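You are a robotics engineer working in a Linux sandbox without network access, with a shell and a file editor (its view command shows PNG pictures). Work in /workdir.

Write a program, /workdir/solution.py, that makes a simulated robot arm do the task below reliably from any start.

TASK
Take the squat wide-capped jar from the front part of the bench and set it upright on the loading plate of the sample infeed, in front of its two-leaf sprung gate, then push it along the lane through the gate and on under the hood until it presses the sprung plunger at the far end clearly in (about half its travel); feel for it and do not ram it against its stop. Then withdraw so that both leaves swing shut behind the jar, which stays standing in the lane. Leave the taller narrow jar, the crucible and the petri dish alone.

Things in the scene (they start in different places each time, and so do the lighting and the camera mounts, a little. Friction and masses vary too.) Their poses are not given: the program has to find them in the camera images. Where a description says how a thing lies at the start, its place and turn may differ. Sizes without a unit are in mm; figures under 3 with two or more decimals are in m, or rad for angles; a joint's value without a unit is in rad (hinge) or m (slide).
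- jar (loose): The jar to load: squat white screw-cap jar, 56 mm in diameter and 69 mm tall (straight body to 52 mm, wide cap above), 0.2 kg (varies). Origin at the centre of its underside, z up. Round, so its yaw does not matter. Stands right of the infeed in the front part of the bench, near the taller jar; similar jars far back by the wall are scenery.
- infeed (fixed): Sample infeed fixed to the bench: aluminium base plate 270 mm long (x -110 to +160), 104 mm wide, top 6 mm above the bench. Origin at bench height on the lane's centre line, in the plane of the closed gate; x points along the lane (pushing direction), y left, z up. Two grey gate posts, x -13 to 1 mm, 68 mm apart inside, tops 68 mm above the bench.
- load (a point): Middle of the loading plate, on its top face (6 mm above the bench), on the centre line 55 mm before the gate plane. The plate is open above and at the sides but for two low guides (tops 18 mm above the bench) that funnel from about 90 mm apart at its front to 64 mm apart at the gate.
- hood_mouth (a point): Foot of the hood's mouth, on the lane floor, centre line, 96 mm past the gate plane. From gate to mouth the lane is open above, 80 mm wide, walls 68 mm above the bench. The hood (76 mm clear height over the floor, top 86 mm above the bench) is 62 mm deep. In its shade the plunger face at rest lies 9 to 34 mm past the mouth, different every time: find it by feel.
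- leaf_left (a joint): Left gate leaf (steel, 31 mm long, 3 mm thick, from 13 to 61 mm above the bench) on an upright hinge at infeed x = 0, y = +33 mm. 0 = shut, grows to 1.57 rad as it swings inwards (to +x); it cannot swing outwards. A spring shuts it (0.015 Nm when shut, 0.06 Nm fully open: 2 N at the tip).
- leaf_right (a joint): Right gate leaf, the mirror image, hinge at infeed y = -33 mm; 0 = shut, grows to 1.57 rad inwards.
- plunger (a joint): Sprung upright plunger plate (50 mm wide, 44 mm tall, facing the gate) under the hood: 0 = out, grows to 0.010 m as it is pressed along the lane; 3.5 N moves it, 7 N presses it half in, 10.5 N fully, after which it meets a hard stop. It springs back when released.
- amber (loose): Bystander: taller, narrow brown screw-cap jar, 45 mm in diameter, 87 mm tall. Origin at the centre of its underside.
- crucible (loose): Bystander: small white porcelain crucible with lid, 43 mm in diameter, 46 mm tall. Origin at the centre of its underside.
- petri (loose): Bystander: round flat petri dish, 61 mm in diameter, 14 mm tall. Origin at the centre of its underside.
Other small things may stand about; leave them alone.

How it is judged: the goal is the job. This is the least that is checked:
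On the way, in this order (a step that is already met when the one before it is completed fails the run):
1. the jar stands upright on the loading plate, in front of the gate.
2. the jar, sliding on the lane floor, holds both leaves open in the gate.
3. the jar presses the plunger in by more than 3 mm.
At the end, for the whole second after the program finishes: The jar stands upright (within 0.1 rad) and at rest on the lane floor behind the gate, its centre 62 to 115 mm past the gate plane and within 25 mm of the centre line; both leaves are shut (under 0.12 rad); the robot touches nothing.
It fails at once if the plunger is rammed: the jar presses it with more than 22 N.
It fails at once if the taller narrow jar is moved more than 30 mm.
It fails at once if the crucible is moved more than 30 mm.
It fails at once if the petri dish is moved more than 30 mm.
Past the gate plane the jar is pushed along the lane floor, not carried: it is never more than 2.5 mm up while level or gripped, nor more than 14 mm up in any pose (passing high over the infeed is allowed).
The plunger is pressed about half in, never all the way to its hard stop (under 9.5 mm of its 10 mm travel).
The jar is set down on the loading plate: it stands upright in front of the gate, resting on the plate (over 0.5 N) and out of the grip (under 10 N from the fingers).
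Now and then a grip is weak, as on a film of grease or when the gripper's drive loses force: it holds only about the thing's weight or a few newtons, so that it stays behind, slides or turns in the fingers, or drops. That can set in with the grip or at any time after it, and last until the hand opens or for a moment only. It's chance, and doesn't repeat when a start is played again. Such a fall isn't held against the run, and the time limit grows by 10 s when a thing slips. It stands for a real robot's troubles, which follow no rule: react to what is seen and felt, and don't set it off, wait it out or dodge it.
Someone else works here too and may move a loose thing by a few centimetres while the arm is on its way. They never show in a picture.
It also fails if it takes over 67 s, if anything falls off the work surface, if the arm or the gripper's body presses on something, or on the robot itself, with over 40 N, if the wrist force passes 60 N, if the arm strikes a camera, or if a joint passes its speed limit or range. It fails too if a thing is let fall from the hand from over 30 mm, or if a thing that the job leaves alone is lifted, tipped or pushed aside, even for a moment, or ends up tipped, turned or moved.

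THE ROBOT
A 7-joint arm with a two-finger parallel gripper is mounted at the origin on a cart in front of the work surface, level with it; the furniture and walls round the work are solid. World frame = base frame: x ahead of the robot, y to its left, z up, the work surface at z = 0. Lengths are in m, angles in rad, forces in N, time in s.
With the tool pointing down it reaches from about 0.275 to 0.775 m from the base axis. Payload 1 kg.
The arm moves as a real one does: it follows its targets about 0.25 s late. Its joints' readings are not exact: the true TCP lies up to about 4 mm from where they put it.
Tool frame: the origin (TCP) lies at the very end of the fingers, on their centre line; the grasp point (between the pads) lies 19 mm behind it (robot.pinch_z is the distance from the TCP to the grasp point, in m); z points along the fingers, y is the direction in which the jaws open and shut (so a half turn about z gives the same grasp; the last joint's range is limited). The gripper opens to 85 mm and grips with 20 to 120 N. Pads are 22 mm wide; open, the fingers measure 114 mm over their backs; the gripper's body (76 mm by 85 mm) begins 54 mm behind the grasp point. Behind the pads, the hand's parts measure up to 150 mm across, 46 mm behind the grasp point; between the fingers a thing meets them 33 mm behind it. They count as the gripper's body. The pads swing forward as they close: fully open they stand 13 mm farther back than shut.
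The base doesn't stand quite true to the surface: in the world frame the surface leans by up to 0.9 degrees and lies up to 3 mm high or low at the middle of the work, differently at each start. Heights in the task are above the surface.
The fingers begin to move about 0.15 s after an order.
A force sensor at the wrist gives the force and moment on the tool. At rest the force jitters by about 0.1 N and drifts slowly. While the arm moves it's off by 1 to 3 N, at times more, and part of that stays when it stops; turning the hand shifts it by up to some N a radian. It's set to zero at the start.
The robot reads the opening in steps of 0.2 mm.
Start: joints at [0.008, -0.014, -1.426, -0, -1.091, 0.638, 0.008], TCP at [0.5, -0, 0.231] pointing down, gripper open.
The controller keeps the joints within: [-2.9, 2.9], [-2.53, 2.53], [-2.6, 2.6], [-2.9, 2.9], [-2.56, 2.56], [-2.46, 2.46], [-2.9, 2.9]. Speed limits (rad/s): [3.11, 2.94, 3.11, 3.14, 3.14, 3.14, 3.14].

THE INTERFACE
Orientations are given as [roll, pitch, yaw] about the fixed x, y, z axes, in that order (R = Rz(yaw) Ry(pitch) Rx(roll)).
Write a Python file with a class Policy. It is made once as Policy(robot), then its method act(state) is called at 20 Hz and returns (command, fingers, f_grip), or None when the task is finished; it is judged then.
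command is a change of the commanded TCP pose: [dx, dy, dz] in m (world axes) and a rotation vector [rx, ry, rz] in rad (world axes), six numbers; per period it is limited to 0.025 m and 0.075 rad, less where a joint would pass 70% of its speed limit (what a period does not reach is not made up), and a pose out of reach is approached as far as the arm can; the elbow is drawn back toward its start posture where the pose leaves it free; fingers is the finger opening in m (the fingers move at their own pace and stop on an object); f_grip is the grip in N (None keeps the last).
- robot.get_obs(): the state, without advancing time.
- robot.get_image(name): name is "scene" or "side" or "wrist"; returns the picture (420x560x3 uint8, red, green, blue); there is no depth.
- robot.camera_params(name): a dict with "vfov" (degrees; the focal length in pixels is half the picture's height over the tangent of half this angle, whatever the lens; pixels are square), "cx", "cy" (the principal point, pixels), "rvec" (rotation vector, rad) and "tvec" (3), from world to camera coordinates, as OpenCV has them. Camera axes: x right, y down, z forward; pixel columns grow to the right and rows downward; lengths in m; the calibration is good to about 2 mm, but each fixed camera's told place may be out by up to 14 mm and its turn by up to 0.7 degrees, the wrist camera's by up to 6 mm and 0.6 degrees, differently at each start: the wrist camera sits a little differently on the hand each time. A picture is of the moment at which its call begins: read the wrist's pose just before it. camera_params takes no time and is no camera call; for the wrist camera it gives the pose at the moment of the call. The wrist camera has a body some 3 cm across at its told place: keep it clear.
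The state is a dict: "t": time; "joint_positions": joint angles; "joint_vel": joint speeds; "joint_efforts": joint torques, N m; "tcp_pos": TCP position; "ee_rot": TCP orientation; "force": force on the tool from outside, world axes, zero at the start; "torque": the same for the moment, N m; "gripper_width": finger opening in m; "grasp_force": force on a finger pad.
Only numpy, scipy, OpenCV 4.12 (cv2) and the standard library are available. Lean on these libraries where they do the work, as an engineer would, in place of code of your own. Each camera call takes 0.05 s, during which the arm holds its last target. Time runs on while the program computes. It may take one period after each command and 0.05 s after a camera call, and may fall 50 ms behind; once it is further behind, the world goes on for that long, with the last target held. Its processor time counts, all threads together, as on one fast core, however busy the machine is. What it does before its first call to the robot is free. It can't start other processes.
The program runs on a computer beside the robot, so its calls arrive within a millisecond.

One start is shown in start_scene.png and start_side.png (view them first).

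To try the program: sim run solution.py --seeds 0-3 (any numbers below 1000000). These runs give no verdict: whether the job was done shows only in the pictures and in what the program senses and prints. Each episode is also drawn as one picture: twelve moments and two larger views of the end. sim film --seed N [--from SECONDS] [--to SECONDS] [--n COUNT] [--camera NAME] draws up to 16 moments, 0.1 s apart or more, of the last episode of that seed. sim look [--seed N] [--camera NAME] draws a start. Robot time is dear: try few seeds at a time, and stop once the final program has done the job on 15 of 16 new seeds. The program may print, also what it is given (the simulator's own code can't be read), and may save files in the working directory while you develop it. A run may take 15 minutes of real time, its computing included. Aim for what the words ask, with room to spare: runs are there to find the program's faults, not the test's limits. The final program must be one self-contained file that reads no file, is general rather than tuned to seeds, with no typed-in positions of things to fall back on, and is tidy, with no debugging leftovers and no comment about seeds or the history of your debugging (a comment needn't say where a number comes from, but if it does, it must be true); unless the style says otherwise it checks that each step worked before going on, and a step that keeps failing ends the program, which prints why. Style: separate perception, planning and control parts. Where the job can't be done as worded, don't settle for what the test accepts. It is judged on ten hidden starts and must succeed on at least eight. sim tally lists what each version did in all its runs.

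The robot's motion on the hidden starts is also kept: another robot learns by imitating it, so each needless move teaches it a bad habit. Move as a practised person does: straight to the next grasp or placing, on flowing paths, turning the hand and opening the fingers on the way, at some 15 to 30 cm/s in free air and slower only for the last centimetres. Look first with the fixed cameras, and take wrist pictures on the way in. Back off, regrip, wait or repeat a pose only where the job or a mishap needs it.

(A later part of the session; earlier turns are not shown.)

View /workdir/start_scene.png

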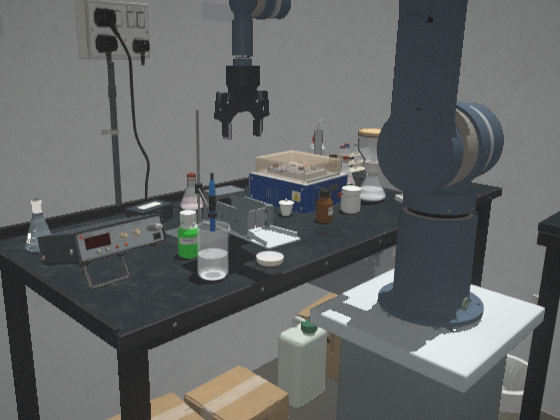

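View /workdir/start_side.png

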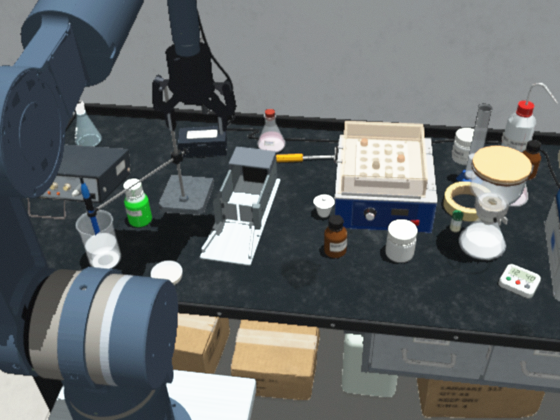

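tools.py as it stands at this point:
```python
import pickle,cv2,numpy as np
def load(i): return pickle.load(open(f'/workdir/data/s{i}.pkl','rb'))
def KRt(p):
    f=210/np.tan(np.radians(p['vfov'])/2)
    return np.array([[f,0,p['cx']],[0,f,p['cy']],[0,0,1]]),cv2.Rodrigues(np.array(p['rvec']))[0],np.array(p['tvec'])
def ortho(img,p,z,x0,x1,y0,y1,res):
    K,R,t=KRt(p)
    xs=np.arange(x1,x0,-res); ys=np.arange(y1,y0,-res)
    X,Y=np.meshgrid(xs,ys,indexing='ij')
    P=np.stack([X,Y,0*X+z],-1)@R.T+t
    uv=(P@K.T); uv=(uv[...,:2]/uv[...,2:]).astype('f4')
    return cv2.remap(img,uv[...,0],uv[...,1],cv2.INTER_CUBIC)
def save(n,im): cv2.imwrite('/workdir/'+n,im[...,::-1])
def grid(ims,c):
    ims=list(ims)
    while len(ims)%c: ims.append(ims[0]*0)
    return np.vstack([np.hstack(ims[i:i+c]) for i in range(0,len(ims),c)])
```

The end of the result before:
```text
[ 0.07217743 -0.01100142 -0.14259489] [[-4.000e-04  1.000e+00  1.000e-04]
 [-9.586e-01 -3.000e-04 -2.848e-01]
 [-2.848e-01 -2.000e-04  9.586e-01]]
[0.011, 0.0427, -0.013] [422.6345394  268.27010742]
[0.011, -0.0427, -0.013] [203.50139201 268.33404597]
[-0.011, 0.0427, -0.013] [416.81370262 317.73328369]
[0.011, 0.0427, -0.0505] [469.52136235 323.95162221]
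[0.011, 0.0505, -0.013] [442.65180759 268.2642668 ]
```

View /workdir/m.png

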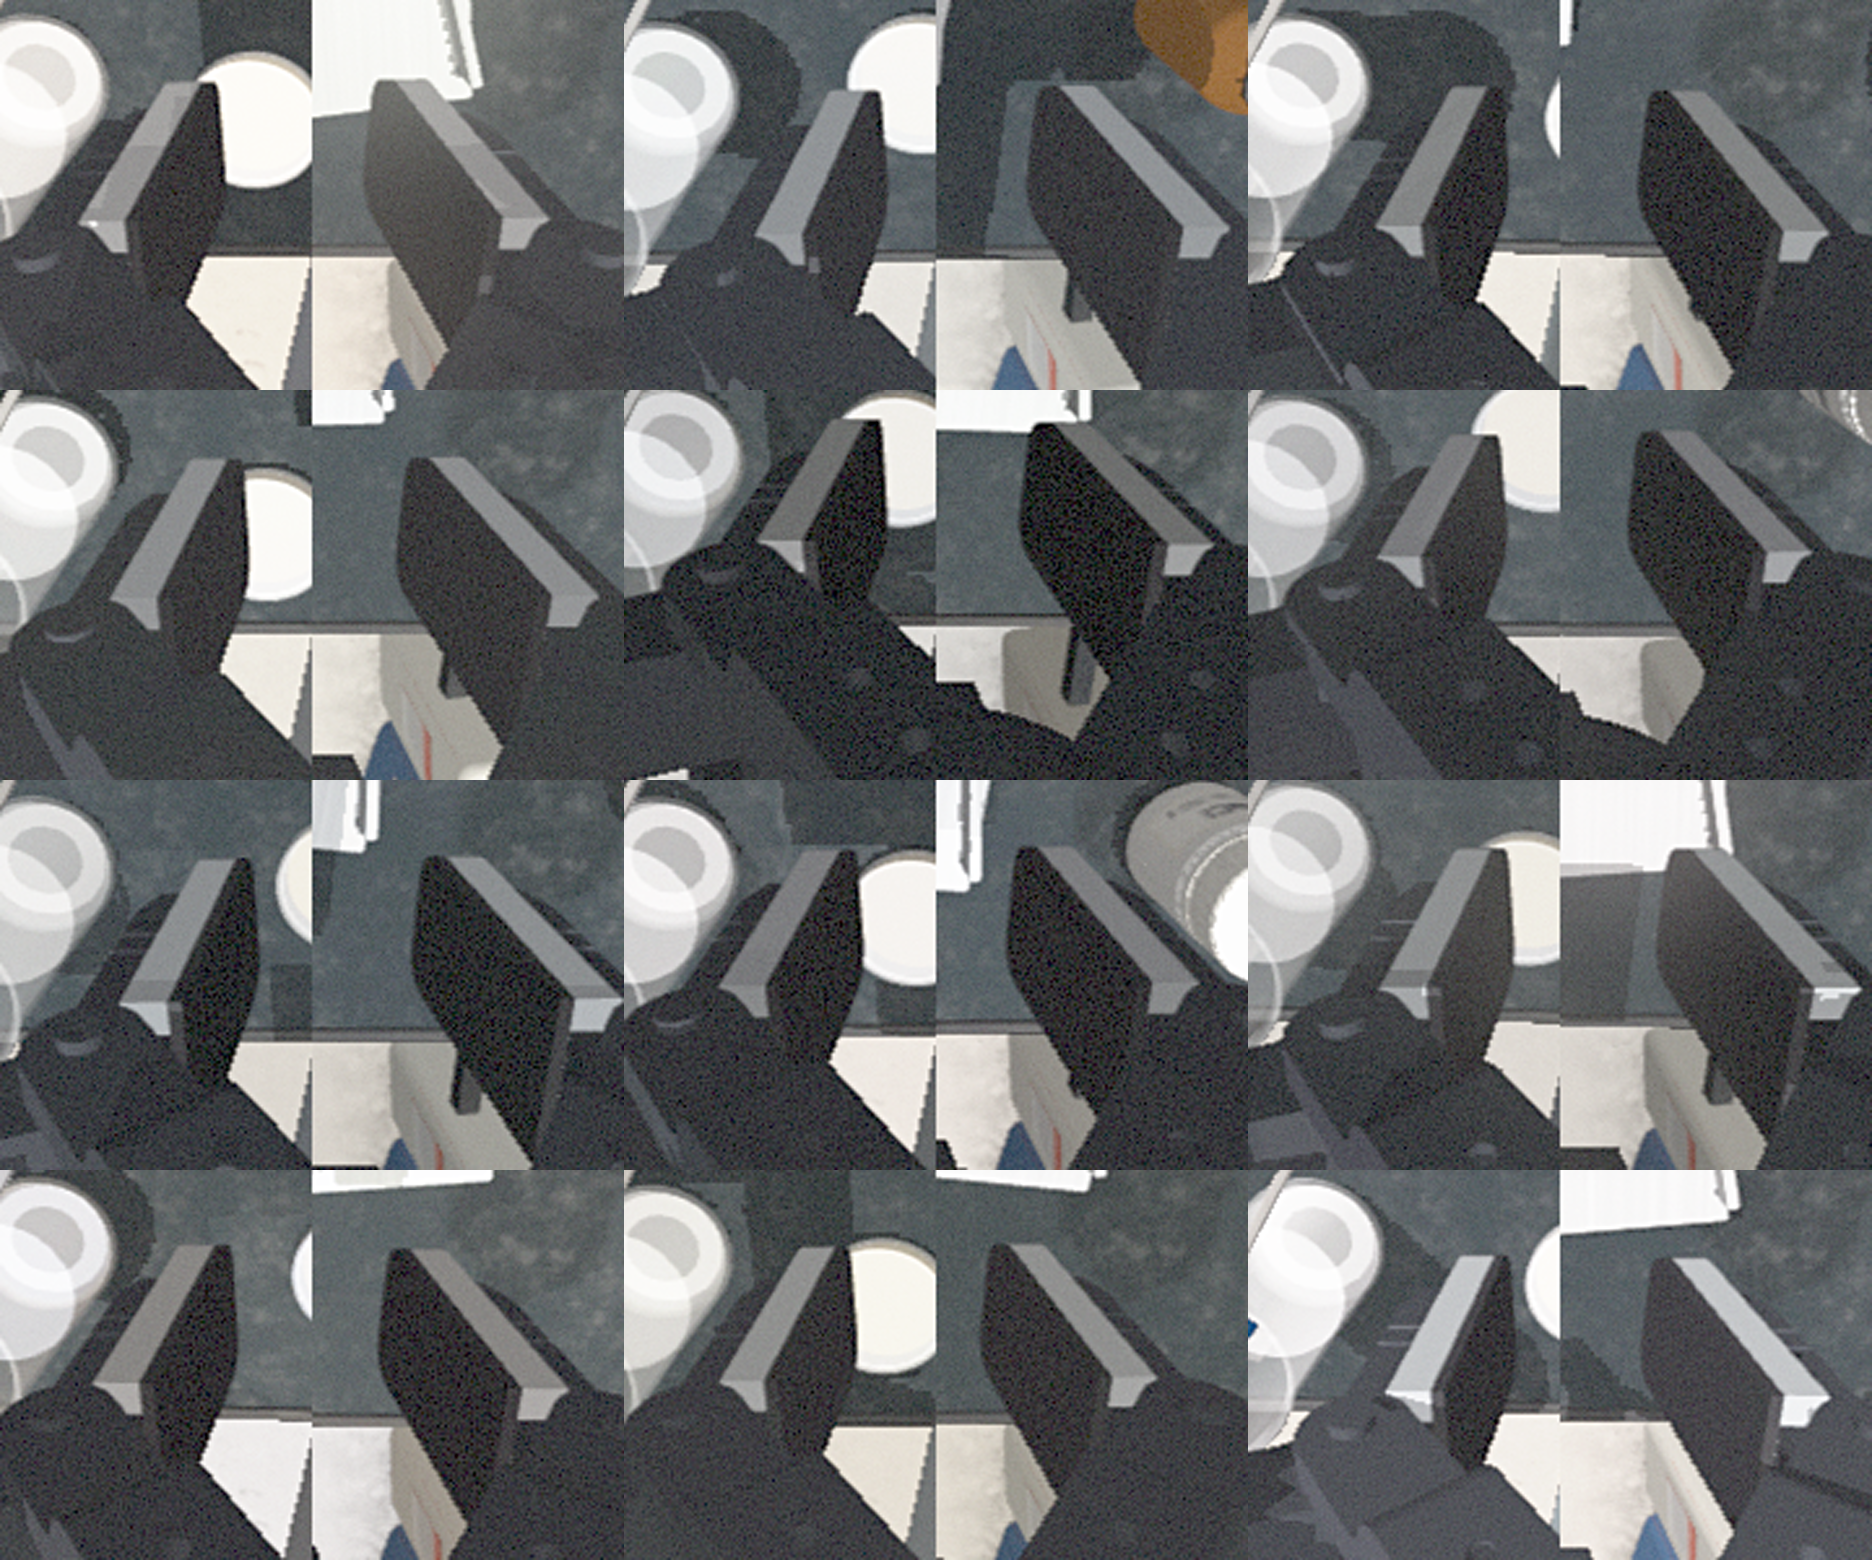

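```bash
cd /workdir; python3 -c "
from tools import *
# rectified wrist views at several heights, to measure the infeed
d=load(7)
o=[]
for z in (0.006,0.068,0.086):
  a=ortho(d['wrist'],d['wrist_p'],z,0.34,0.67,-0.19,-0.02,0.00033)
  o.append((255*(a/255.)**0.7).astype('u1'))
save('m.png',np.hstack(o))
"
cat > explore.py <<'E'
import numpy as np, pickle, time
from scipy.spatial.transform import Rotation as Ro
def rot(yaw,tilt): return Ro.from_euler('z',yaw)*Ro.from_euler('y',-tilt)*Ro.from_euler('x',np.pi)
class Policy:
    def __init__(s, robot):
        s.r=robot; s.g=None; s.log=[]; s.pics=[]; s.w=0.085
    def snap(s,cams=('wrist',)):
        for c in cams:
            st=s.r.get_obs(); p=s.r.camera_params(c); s.pics.append((c,st,p,s.r.get_image(c)))
    def go(s,p,yaw,tilt,T):
        p0,y0,t0=s.p.copy(),s.yaw,s.tilt; n=int(T*20)
        for i in range(1,n+1):
            u=i/n; u=u*u*(3-2*u)
            q=p0+(np.array(p)-p0)*u; y=y0+(yaw-y0)*u; t=t0+(tilt-t0)*u
            c=np.r_[q-s.p,(rot(y,t)*rot(s.yaw,s.tilt).inv()).as_rotvec()]
            s.p,s.yaw,s.tilt=q,y,t
            yield c
        for i in range(12): yield np.zeros(6)
        s.snap()
    def run(s):
        s.snap()
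        yield from s.go([.45,-.15,.2],0,0,1)
        yield from s.go([.45,-.15,.2],-1.4,0,1.6)
        yield from s.go([.45,-.15,.2],1.4,0,3)
        yield from s.go([.45,-.15,.2],0,.35,1.6)
        yield from s.go([.43,-.11,.12],0,.35,1)
        s.snap(('side',))
        s.w=0.01
        yield from s.go([.37,-.11,.09],0,.35,1)
        s.w=.085
        yield from s.go([.40,-.22,.13],-.5,.35,1)
        s.snap(('side',))
        pickle.dump((s.log,s.pics),open('/workdir/data/explore.pkl','wb'))
    def act(s, st):
        if s.g is None:
            s.p=st['tcp_pos'].copy(); s.yaw=0; s.tilt=0; s.g=s.run()
        s.log.append((st,s.p.copy(),s.w))
        c=next(s.g,None)
        return None if c is None else (c,s.w,None)
E
sim run explore.py --seeds 7
```

View /workdir/m.png

```text
seed 7: ran (16.2 s)
  peaks (forces smoothed over 0.04 s; joint_speed as a share of its limit): {'wrist_N': 0.79, 'joint_speed': 0.42}
seed 7 drawn, picture: /workdir/pics/film_25_7.png
1 run
```

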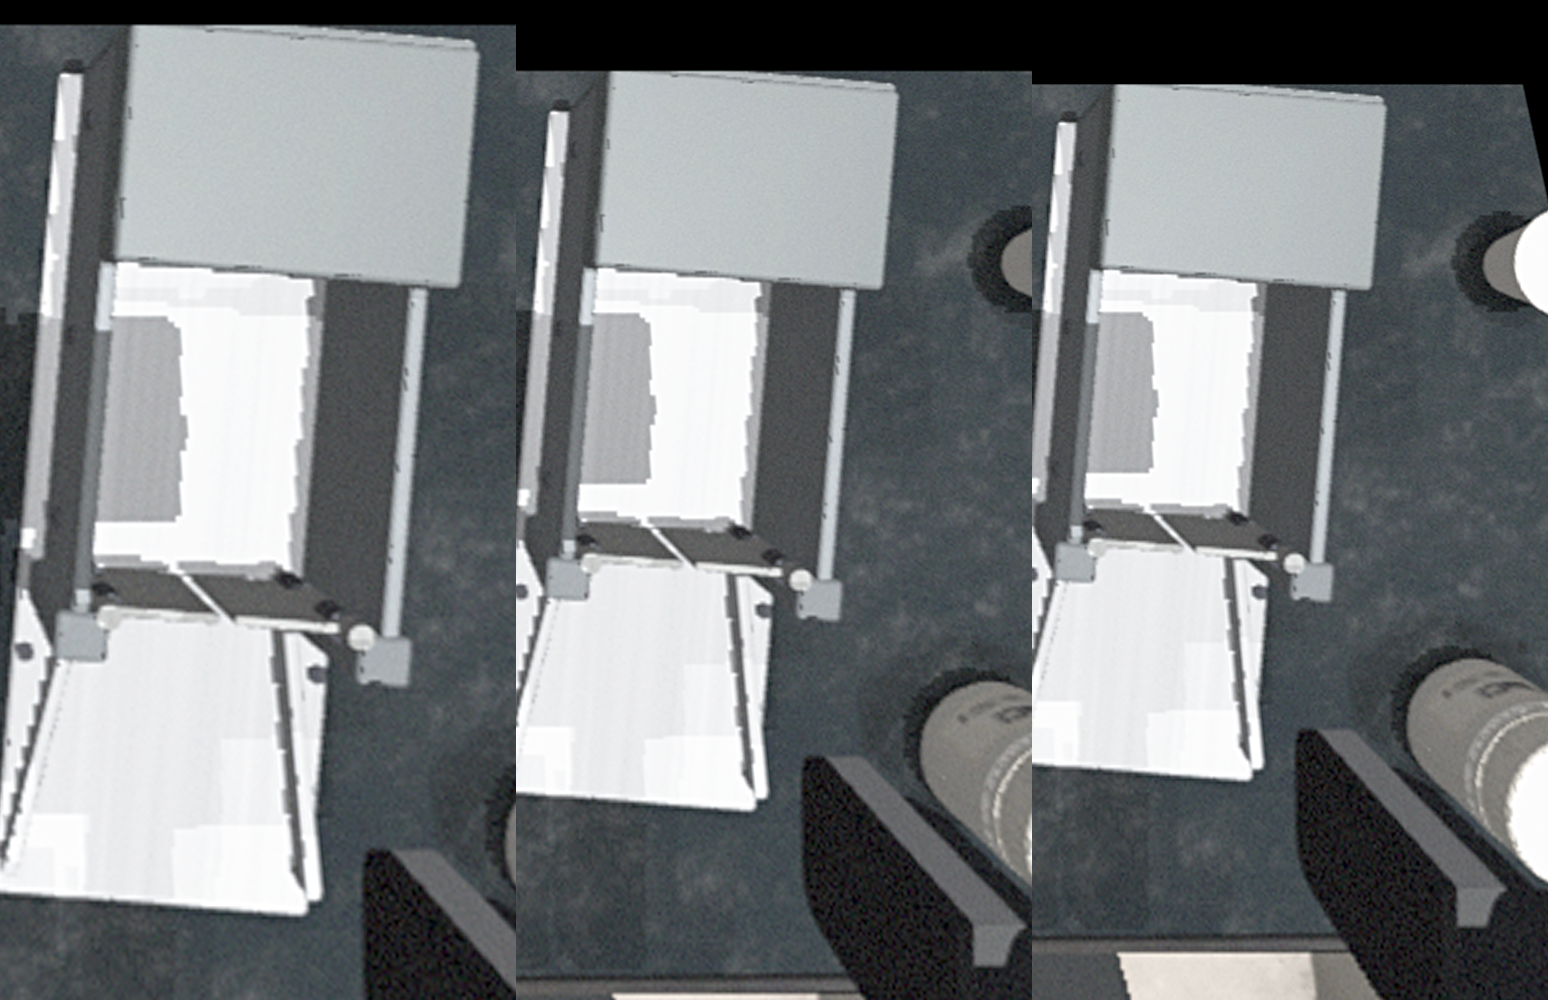

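```bash
cd /workdir; python3 -c "
from tools import *
log,pics=pickle.load(open('data/explore.pkl','rb'))
save('m.png',grid([p[3] for p in pics[1:]],3))
np.set_printoptions(precision=4,suppress=True,linewidth=200)
for st,p,w in log[:36]+log[36:230:8]+log[230:275]: print(round(st['t'],2),p,st['tcp_pos'],st['force'].round(2),w,round(st['gripper_width'],4))
"
```

View /workdir/m.png

View /workdir/pics/film_25_7.png

```text
0.0 [0.4997 0.     0.2307] [0.4997 0.     0.2307] [0. 0. 0.] 0.085 0.0854
0.1 [ 0.4993 -0.0011  0.2305] [0.4997 0.     0.2307] [ 0.11 -0.07 -0.09] 0.085 0.0854
0.15 [ 0.4983 -0.0042  0.2298] [0.4997 0.     0.2307] [-0.06 -0.05 -0.17] 0.085 0.0854
0.2 [ 0.4966 -0.0091  0.2288] [0.4997 0.     0.2307] [-0.01 -0.04  0.05] 0.085 0.0854
0.25 [ 0.4945 -0.0156  0.2275] [ 0.4997 -0.0005  0.2307] [-0.05  0.09 -0.08] 0.085 0.085
0.3 [ 0.4919 -0.0234  0.2259] [ 0.4995 -0.0022  0.2305] [0.2  0.15 0.43] 0.085 0.085
0.35 [ 0.4889 -0.0324  0.2241] [ 0.4992 -0.0053  0.2299] [ 0.89  0.94 -0.4 ] 0.085 0.085
0.4 [ 0.4857 -0.0422  0.222 ] [ 0.4979 -0.0098  0.2289] [0.45 0.62 0.2 ] 0.085 0.085
0.45 [ 0.4822 -0.0528  0.2199] [ 0.4957 -0.0156  0.2276] [ 0.15 -0.04  0.33] 0.085 0.085
0.5 [ 0.4785 -0.0638  0.2176] [ 0.4932 -0.0226  0.2262] [-0.56  0.57  0.41] 0.085 0.085
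0.55 [ 0.4748 -0.075   0.2153] [ 0.4905 -0.0306  0.2247] [-0.35 -0.09 -0.09] 0.085 0.085
0.6 [ 0.4711 -0.0862  0.213 ] [ 0.4877 -0.0394  0.223 ] [-0.74 -0.03 -0.81] 0.085 0.085
0.65 [ 0.4675 -0.0972  0.2108] [ 0.4847 -0.0488  0.2212] [-0.79 -0.39 -1.83] 0.085 0.085
0.7 [ 0.464  -0.1077  0.2086] [ 0.4815 -0.0587  0.2193] [-1.39 -0.22 -0.39] 0.085 0.085
0.75 [ 0.4607 -0.1176  0.2066] [ 0.4782 -0.0689  0.2172] [-0.77 -0.54 -0.09] 0.085 0.085
0.8 [ 0.4578 -0.1266  0.2048] [ 0.4749 -0.0793  0.2151] [-0.66 -0.24 -1.72] 0.085 0.085
0.85 [ 0.4552 -0.1344  0.2032] [ 0.4714 -0.0896  0.213 ] [-0.29 -0.28  0.15] 0.085 0.085
0.9 [ 0.453  -0.1409  0.2019] [ 0.4681 -0.0996  0.211 ] [-0.41  0.07 -0.73] 0.085 0.085
0.95 [ 0.4514 -0.1458  0.2009] [ 0.4649 -0.1091  0.209 ] [-0.35 -0.12  0.81] 0.085 0.085
1.0 [ 0.4504 -0.1489  0.2002] [ 0.4618 -0.1178  0.2072] [-0.63 -0.92 -0.12] 0.085 0.085
1.05 [ 0.45 -0.15  0.2 ] [ 0.4591 -0.1256  0.2056] [ 0.31 -1.15 -0.04] 0.085 0.085
1.1 [ 0.45 -0.15  0.2 ] [ 0.4567 -0.1321  0.2042] [ 0.05  0.02 -0.39] 0.085 0.085
1.15 [ 0.45 -0.15  0.2 ] [ 0.4548 -0.1373  0.2031] [ 0.7   0.13 -0.96] 0.085 0.085
1.2 [ 0.45 -0.15  0.2 ] [ 0.4535 -0.1411  0.2023] [ 0.4  -0.47 -0.07] 0.085 0.085
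1.25 [ 0.45 -0.15  0.2 ] [ 0.4526 -0.1437  0.2018] [-0.03 -0.16 -0.47] 0.085 0.085
1.3 [ 0.45 -0.15  0.2 ] [ 0.452  -0.1454  0.2015] [-0.16 -0.25  0.06] 0.085 0.085
1.35 [ 0.45 -0.15  0.2 ] [ 0.4516 -0.1466  0.2013] [-0.48 -0.09  0.13] 0.085 0.085
1.4 [ 0.45 -0.15  0.2 ] [ 0.4513 -0.1474  0.2012] [ 0.06 -0.14 -0.25] 0.085 0.085
1.45 [ 0.45 -0.15  0.2 ] [ 0.4511 -0.148   0.2011] [0.53 0.1  0.23] 0.085 0.085
1.5 [ 0.45 -0.15  0.2 ] [ 0.451  -0.1484  0.201 ] [0.   0.29 0.12] 0.085 0.085
1.55 [ 0.45 -0.15  0.2 ] [ 0.4508 -0.1488  0.2009] [-0.06 -0.13  0.33] 0.085 0.085
1.6 [ 0.45 -0.15  0.2 ] [ 0.4507 -0.149   0.2008] [-0.19 -0.27  0.03] 0.085 0.085
1.65 [ 0.45 -0.15  0.2 ] [ 0.4506 -0.1492  0.2008] [-0.5   0.26  0.02] 0.085 0.085
1.75 [ 0.45 -0.15  0.2 ] [ 0.4505 -0.1495  0.2007] [0.15 0.05 0.4 ] 0.085 0.085
1.8 [ 0.45 -0.15  0.2 ] [ 0.4504 -0.1496  0.2007] [-0.16 -0.3   0.26] 0.085 0.085
1.85 [ 0.45 -0.15  0.2 ] [ 0.4504 -0.1497  0.2007] [-0.11 -0.09 -0.11] 0.085 0.085
1.9 [ 0.45 -0.15  0.2 ] [ 0.4503 -0.1498  0.2007] [ 0.2   0.26 -0.22] 0.085 0.085
2.3 [ 0.45 -0.15  0.2 ] [ 0.4503 -0.1499  0.2006] [-0.06  0.27 -0.44] 0.085 0.085
2.7 [ 0.45 -0.15  0.2 ] [ 0.4503 -0.1499  0.2006] [0.98 0.14 0.95] 0.085 0.085
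3.1 [ 0.45 -0.15  0.2 ] [ 0.4502 -0.1499  0.2006] [ 0.33 -0.9  -1.11] 0.085 0.085
3.5 [ 0.45 -0.15  0.2 ] [ 0.4502 -0.1499  0.2006] [-0.21 -0.13  0.01] 0.085 0.085
3.9 [ 0.45 -0.15  0.2 ] [ 0.4502 -0.1499  0.2006] [-0.18 -0.29  0.09] 0.085 0.085
4.35 [ 0.45 -0.15  0.2 ] [ 0.4502 -0.1499  0.2006] [-0.14 -0.23  0.08] 0.085 0.085
4.75 [ 0.45 -0.15  0.2 ] [ 0.4502 -0.1499  0.2006] [-0.07  0.19 -0.24] 0.085 0.085
5.15 [ 0.45 -0.15  0.2 ] [ 0.4502 -0.1499  0.2006] [ 0.56 -1.06 -0.58] 0.085 0.085
5.55 [ 0.45 -0.15  0.2 ] [ 0.4502 -0.1499  0.2006] [-0.16  0.39 -0.06] 0.085 0.085
5.95 [ 0.45 -0.15  0.2 ] [ 0.4502 -0.1499  0.2006] [-1.44 -0.14 -0.55] 0.085 0.085
6.35 [ 0.45 -0.15  0.2 ] [ 0.4502 -0.1499  0.2006] [-0.08 -0.04  0.54] 0.085 0.085
6.75 [ 0.45 -0.15  0.2 ] [ 0.4502 -0.1499  0.2006] [-0.95 -0.59 -0.01] 0.085 0.085
7.15 [ 0.45 -0.15  0.2 ] [ 0.4502 -0.1499  0.2006] [-0.65 -0.02  0.28] 0.085 0.085
7.55 [ 0.45 -0.15  0.2 ] [ 0.4501 -0.1501  0.2006] [-0.34  0.05  0.03] 0.085 0.085
8.0 [ 0.45 -0.15  0.2 ] [ 0.4502 -0.1505  0.2005] [-0.5   0.07  0.73] 0.085 0.085
8.4 [ 0.45 -0.15  0.2 ] [ 0.4502 -0.1509  0.2004] [-0.6   0.41 -0.61] 0.085 0.085
8.8 [ 0.45 -0.15  0.2 ] [ 0.4511 -0.1519  0.2008] [-0.51 -0.71  0.33] 0.085 0.085
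9.2 [ 0.45 -0.15  0.2 ] [ 0.4511 -0.1512  0.2015] [ 0.41 -0.02 -0.72] 0.085 0.085
9.6 [ 0.45 -0.15  0.2 ] [ 0.4508 -0.1507  0.2011] [-0.21  0.44  0.2 ] 0.085 0.085
10.05 [ 0.4479 -0.1458  0.1917] [ 0.4504 -0.1498  0.2001] [ 0.18 -0.06  0.01] 0.085 0.085
10.45 [ 0.437  -0.1241  0.1482] [ 0.4437 -0.1369  0.1744] [ 0.69 -0.61  0.46] 0.085 0.085
10.85 [ 0.43 -0.11  0.12] [ 0.4328 -0.1161  0.1333] [-0.83  0.64  0.64] 0.085 0.085
11.25 [ 0.43 -0.11  0.12] [ 0.4307 -0.1106  0.1219] [-0.47  0.06  0.21] 0.085 0.085
11.75 [ 0.4238 -0.11    0.1169] [ 0.4302 -0.1101  0.1206] [ 0.03 -0.42  0.23] 0.01 0.0795
11.85 [ 0.417  -0.11    0.1135] [ 0.4295 -0.1099  0.12  ] [ 0.56 -0.16 -0.14] 0.01 0.0659
11.9 [ 0.4131 -0.11    0.1115] [ 0.4278 -0.1099  0.1191] [-0.14  1.13  0.5 ] 0.01 0.0585
11.95 [ 0.4089 -0.11    0.1094] [ 0.425  -0.1101  0.1178] [0.75 0.45 0.2 ] 0.01 0.0512
12.0 [ 0.4045 -0.11    0.1072] [ 0.4217 -0.1106  0.1162] [-0.13  0.36 -0.24] 0.01 0.0435
12.05 [ 0.4   -0.11   0.105] [ 0.4182 -0.111   0.1145] [-0.34  0.58 -0.19] 0.01 0.0356
12.1 [ 0.3955 -0.11    0.1028] [ 0.4146 -0.1109  0.1128] [ 0.06  0.27 -0.19] 0.01 0.0277
12.15 [ 0.3911 -0.11    0.1006] [ 0.4108 -0.1107  0.1109] [-0.22  0.35  0.02] 0.01 0.0197
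12.2 [ 0.3869 -0.11    0.0985] [ 0.4068 -0.1106  0.109 ] [0.31 0.22 0.28] 0.01 0.0118
12.25 [ 0.383  -0.11    0.0965] [ 0.4026 -0.1106  0.1069] [ 0.33 -0.02  0.73] 0.01 0.01
12.3 [ 0.3794 -0.11    0.0947] [ 0.3985 -0.1106  0.1049] [0.09 0.12 0.05] 0.01 0.01
12.35 [ 0.3762 -0.11    0.0931] [ 0.3943 -0.1106  0.1029] [ 0.06 -0.25  0.09] 0.01 0.01
12.4 [ 0.3736 -0.11    0.0918] [ 0.3904 -0.1105  0.1009] [-0.33  0.26  0.  ] 0.01 0.01
12.45 [ 0.3717 -0.11    0.0908] [ 0.3866 -0.1105  0.099 ] [-0.53 -0.42  0.64] 0.01 0.01
12.5 [ 0.3704 -0.11    0.0902] [ 0.3832 -0.1104  0.0973] [-1.11 -0.05  0.1 ] 0.01 0.01
12.55 [ 0.37 -0.11  0.09] [ 0.3801 -0.1104  0.0958] [-0.53 -0.19 -0.5 ] 0.01 0.01
12.6 [ 0.37 -0.11  0.09] [ 0.3776 -0.1104  0.0945] [ 0.14 -0.4  -0.93] 0.01 0.01
12.65 [ 0.37 -0.11  0.09] [ 0.3755 -0.1103  0.0934] [-0.37  0.75 -0.16] 0.01 0.01
12.7 [ 0.37 -0.11  0.09] [ 0.3741 -0.1103  0.0927] [-0.71  0.13  0.15] 0.01 0.01
12.75 [ 0.37 -0.11  0.09] [ 0.373  -0.1103  0.0921] [-0.08  0.02 -0.05] 0.01 0.01
12.8 [ 0.37 -0.11  0.09] [ 0.3723 -0.1102  0.0918] [-0.03 -0.    0.15] 0.01 0.01
12.85 [ 0.37 -0.11  0.09] [ 0.3718 -0.1102  0.0915] [-0.21  0.29 -0.19] 0.01 0.01
12.9 [ 0.37 -0.11  0.09] [ 0.3715 -0.1101  0.0913] [-0.04  0.26  0.18] 0.01 0.01
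12.95 [ 0.37 -0.11  0.09] [ 0.3712 -0.1101  0.0911] [-0.18  0.27  0.11] 0.01 0.01
13.0 [ 0.37 -0.11  0.09] [ 0.371 -0.11   0.091] [0.17 0.06 0.1 ] 0.01 0.01
13.05 [ 0.37 -0.11  0.09] [ 0.3708 -0.11    0.0908] [-0.11  0.1   0.09] 0.01 0.01
13.1 [ 0.37 -0.11  0.09] [ 0.3707 -0.11    0.0908] [-0.17 -0.02  0.02] 0.01 0.01
13.15 [ 0.37 -0.11  0.09] [ 0.3706 -0.11    0.0907] [-0.15  0.16  0.14] 0.01 0.01
13.25 [ 0.3702 -0.1108  0.0903] [ 0.3705 -0.11    0.0907] [-0.04  0.08  0.08] 0.085 0.01
13.3 [ 0.3708 -0.1131  0.0911] [ 0.3704 -0.11    0.0907] [0.09 0.13 0.11] 0.085 0.01
13.35 [ 0.3718 -0.1167  0.0924] [ 0.3704 -0.1101  0.0907] [ 0.09 -0.05  0.14] 0.085 0.01
13.4 [ 0.3731 -0.1214  0.0942] [ 0.3704 -0.1103  0.0907] [-0.38 -0.32 -0.04] 0.085 0.0159
13.45 [ 0.3747 -0.1272  0.0963] [ 0.3703 -0.1106  0.0907] [ 0.28 -0.09  0.16] 0.085 0.0233
13.5 [ 0.3765 -0.1338  0.0986] [ 0.3703 -0.1116  0.0909] [-0.47  1.   -0.49] 0.085 0.0308
13.55 [ 0.3785 -0.141   0.1013] [ 0.3711 -0.1149  0.0919] [-0.71 -0.26 -1.19] 0.085 0.0383
13.6 [ 0.3806 -0.1487  0.1041] [ 0.3729 -0.1199  0.0939] [ 0.44 -0.18 -0.98] 0.085 0.0456
13.65 [ 0.3828 -0.1568  0.107 ] [ 0.3747 -0.1251  0.096 ] [-0.94 -1.07 -0.95] 0.085 0.0532
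13.7 [ 0.385 -0.165  0.11 ] [ 0.3763 -0.1307  0.0983] [-0.22 -0.65 -0.55] 0.085 0.0605
13.75 [ 0.3872 -0.1732  0.113 ] [ 0.378  -0.1369  0.1006] [ 0.54 -0.79 -0.76] 0.085 0.0677
13.8 [ 0.3894 -0.1813  0.1159] [ 0.3798 -0.1437  0.103 ] [ 0.6  -0.08  0.32] 0.085 0.0745
13.85 [ 0.3915 -0.189   0.1187] [ 0.3818 -0.1508  0.1056] [-0.13  0.53 -1.11] 0.085 0.0811
13.9 [ 0.3935 -0.1962  0.1214] [ 0.3838 -0.1582  0.1083] [-0.81  0.01 -1.3 ] 0.085 0.0848
13.95 [ 0.3953 -0.2028  0.1237] [ 0.3858 -0.1658  0.111 ] [-1.17  0.13 -1.03] 0.085 0.085
14.0 [ 0.3969 -0.2086  0.1258] [ 0.3879 -0.1733  0.1138] [-0.74 -0.48 -1.19] 0.085 0.085
14.05 [ 0.3982 -0.2133  0.1276] [ 0.3899 -0.1806  0.1165] [-1.04 -0.97 -0.15] 0.085 0.085
14.1 [ 0.3992 -0.2169  0.1289] [ 0.3918 -0.1875  0.119 ] [-0.35  0.08  0.32] 0.085 0.085
```

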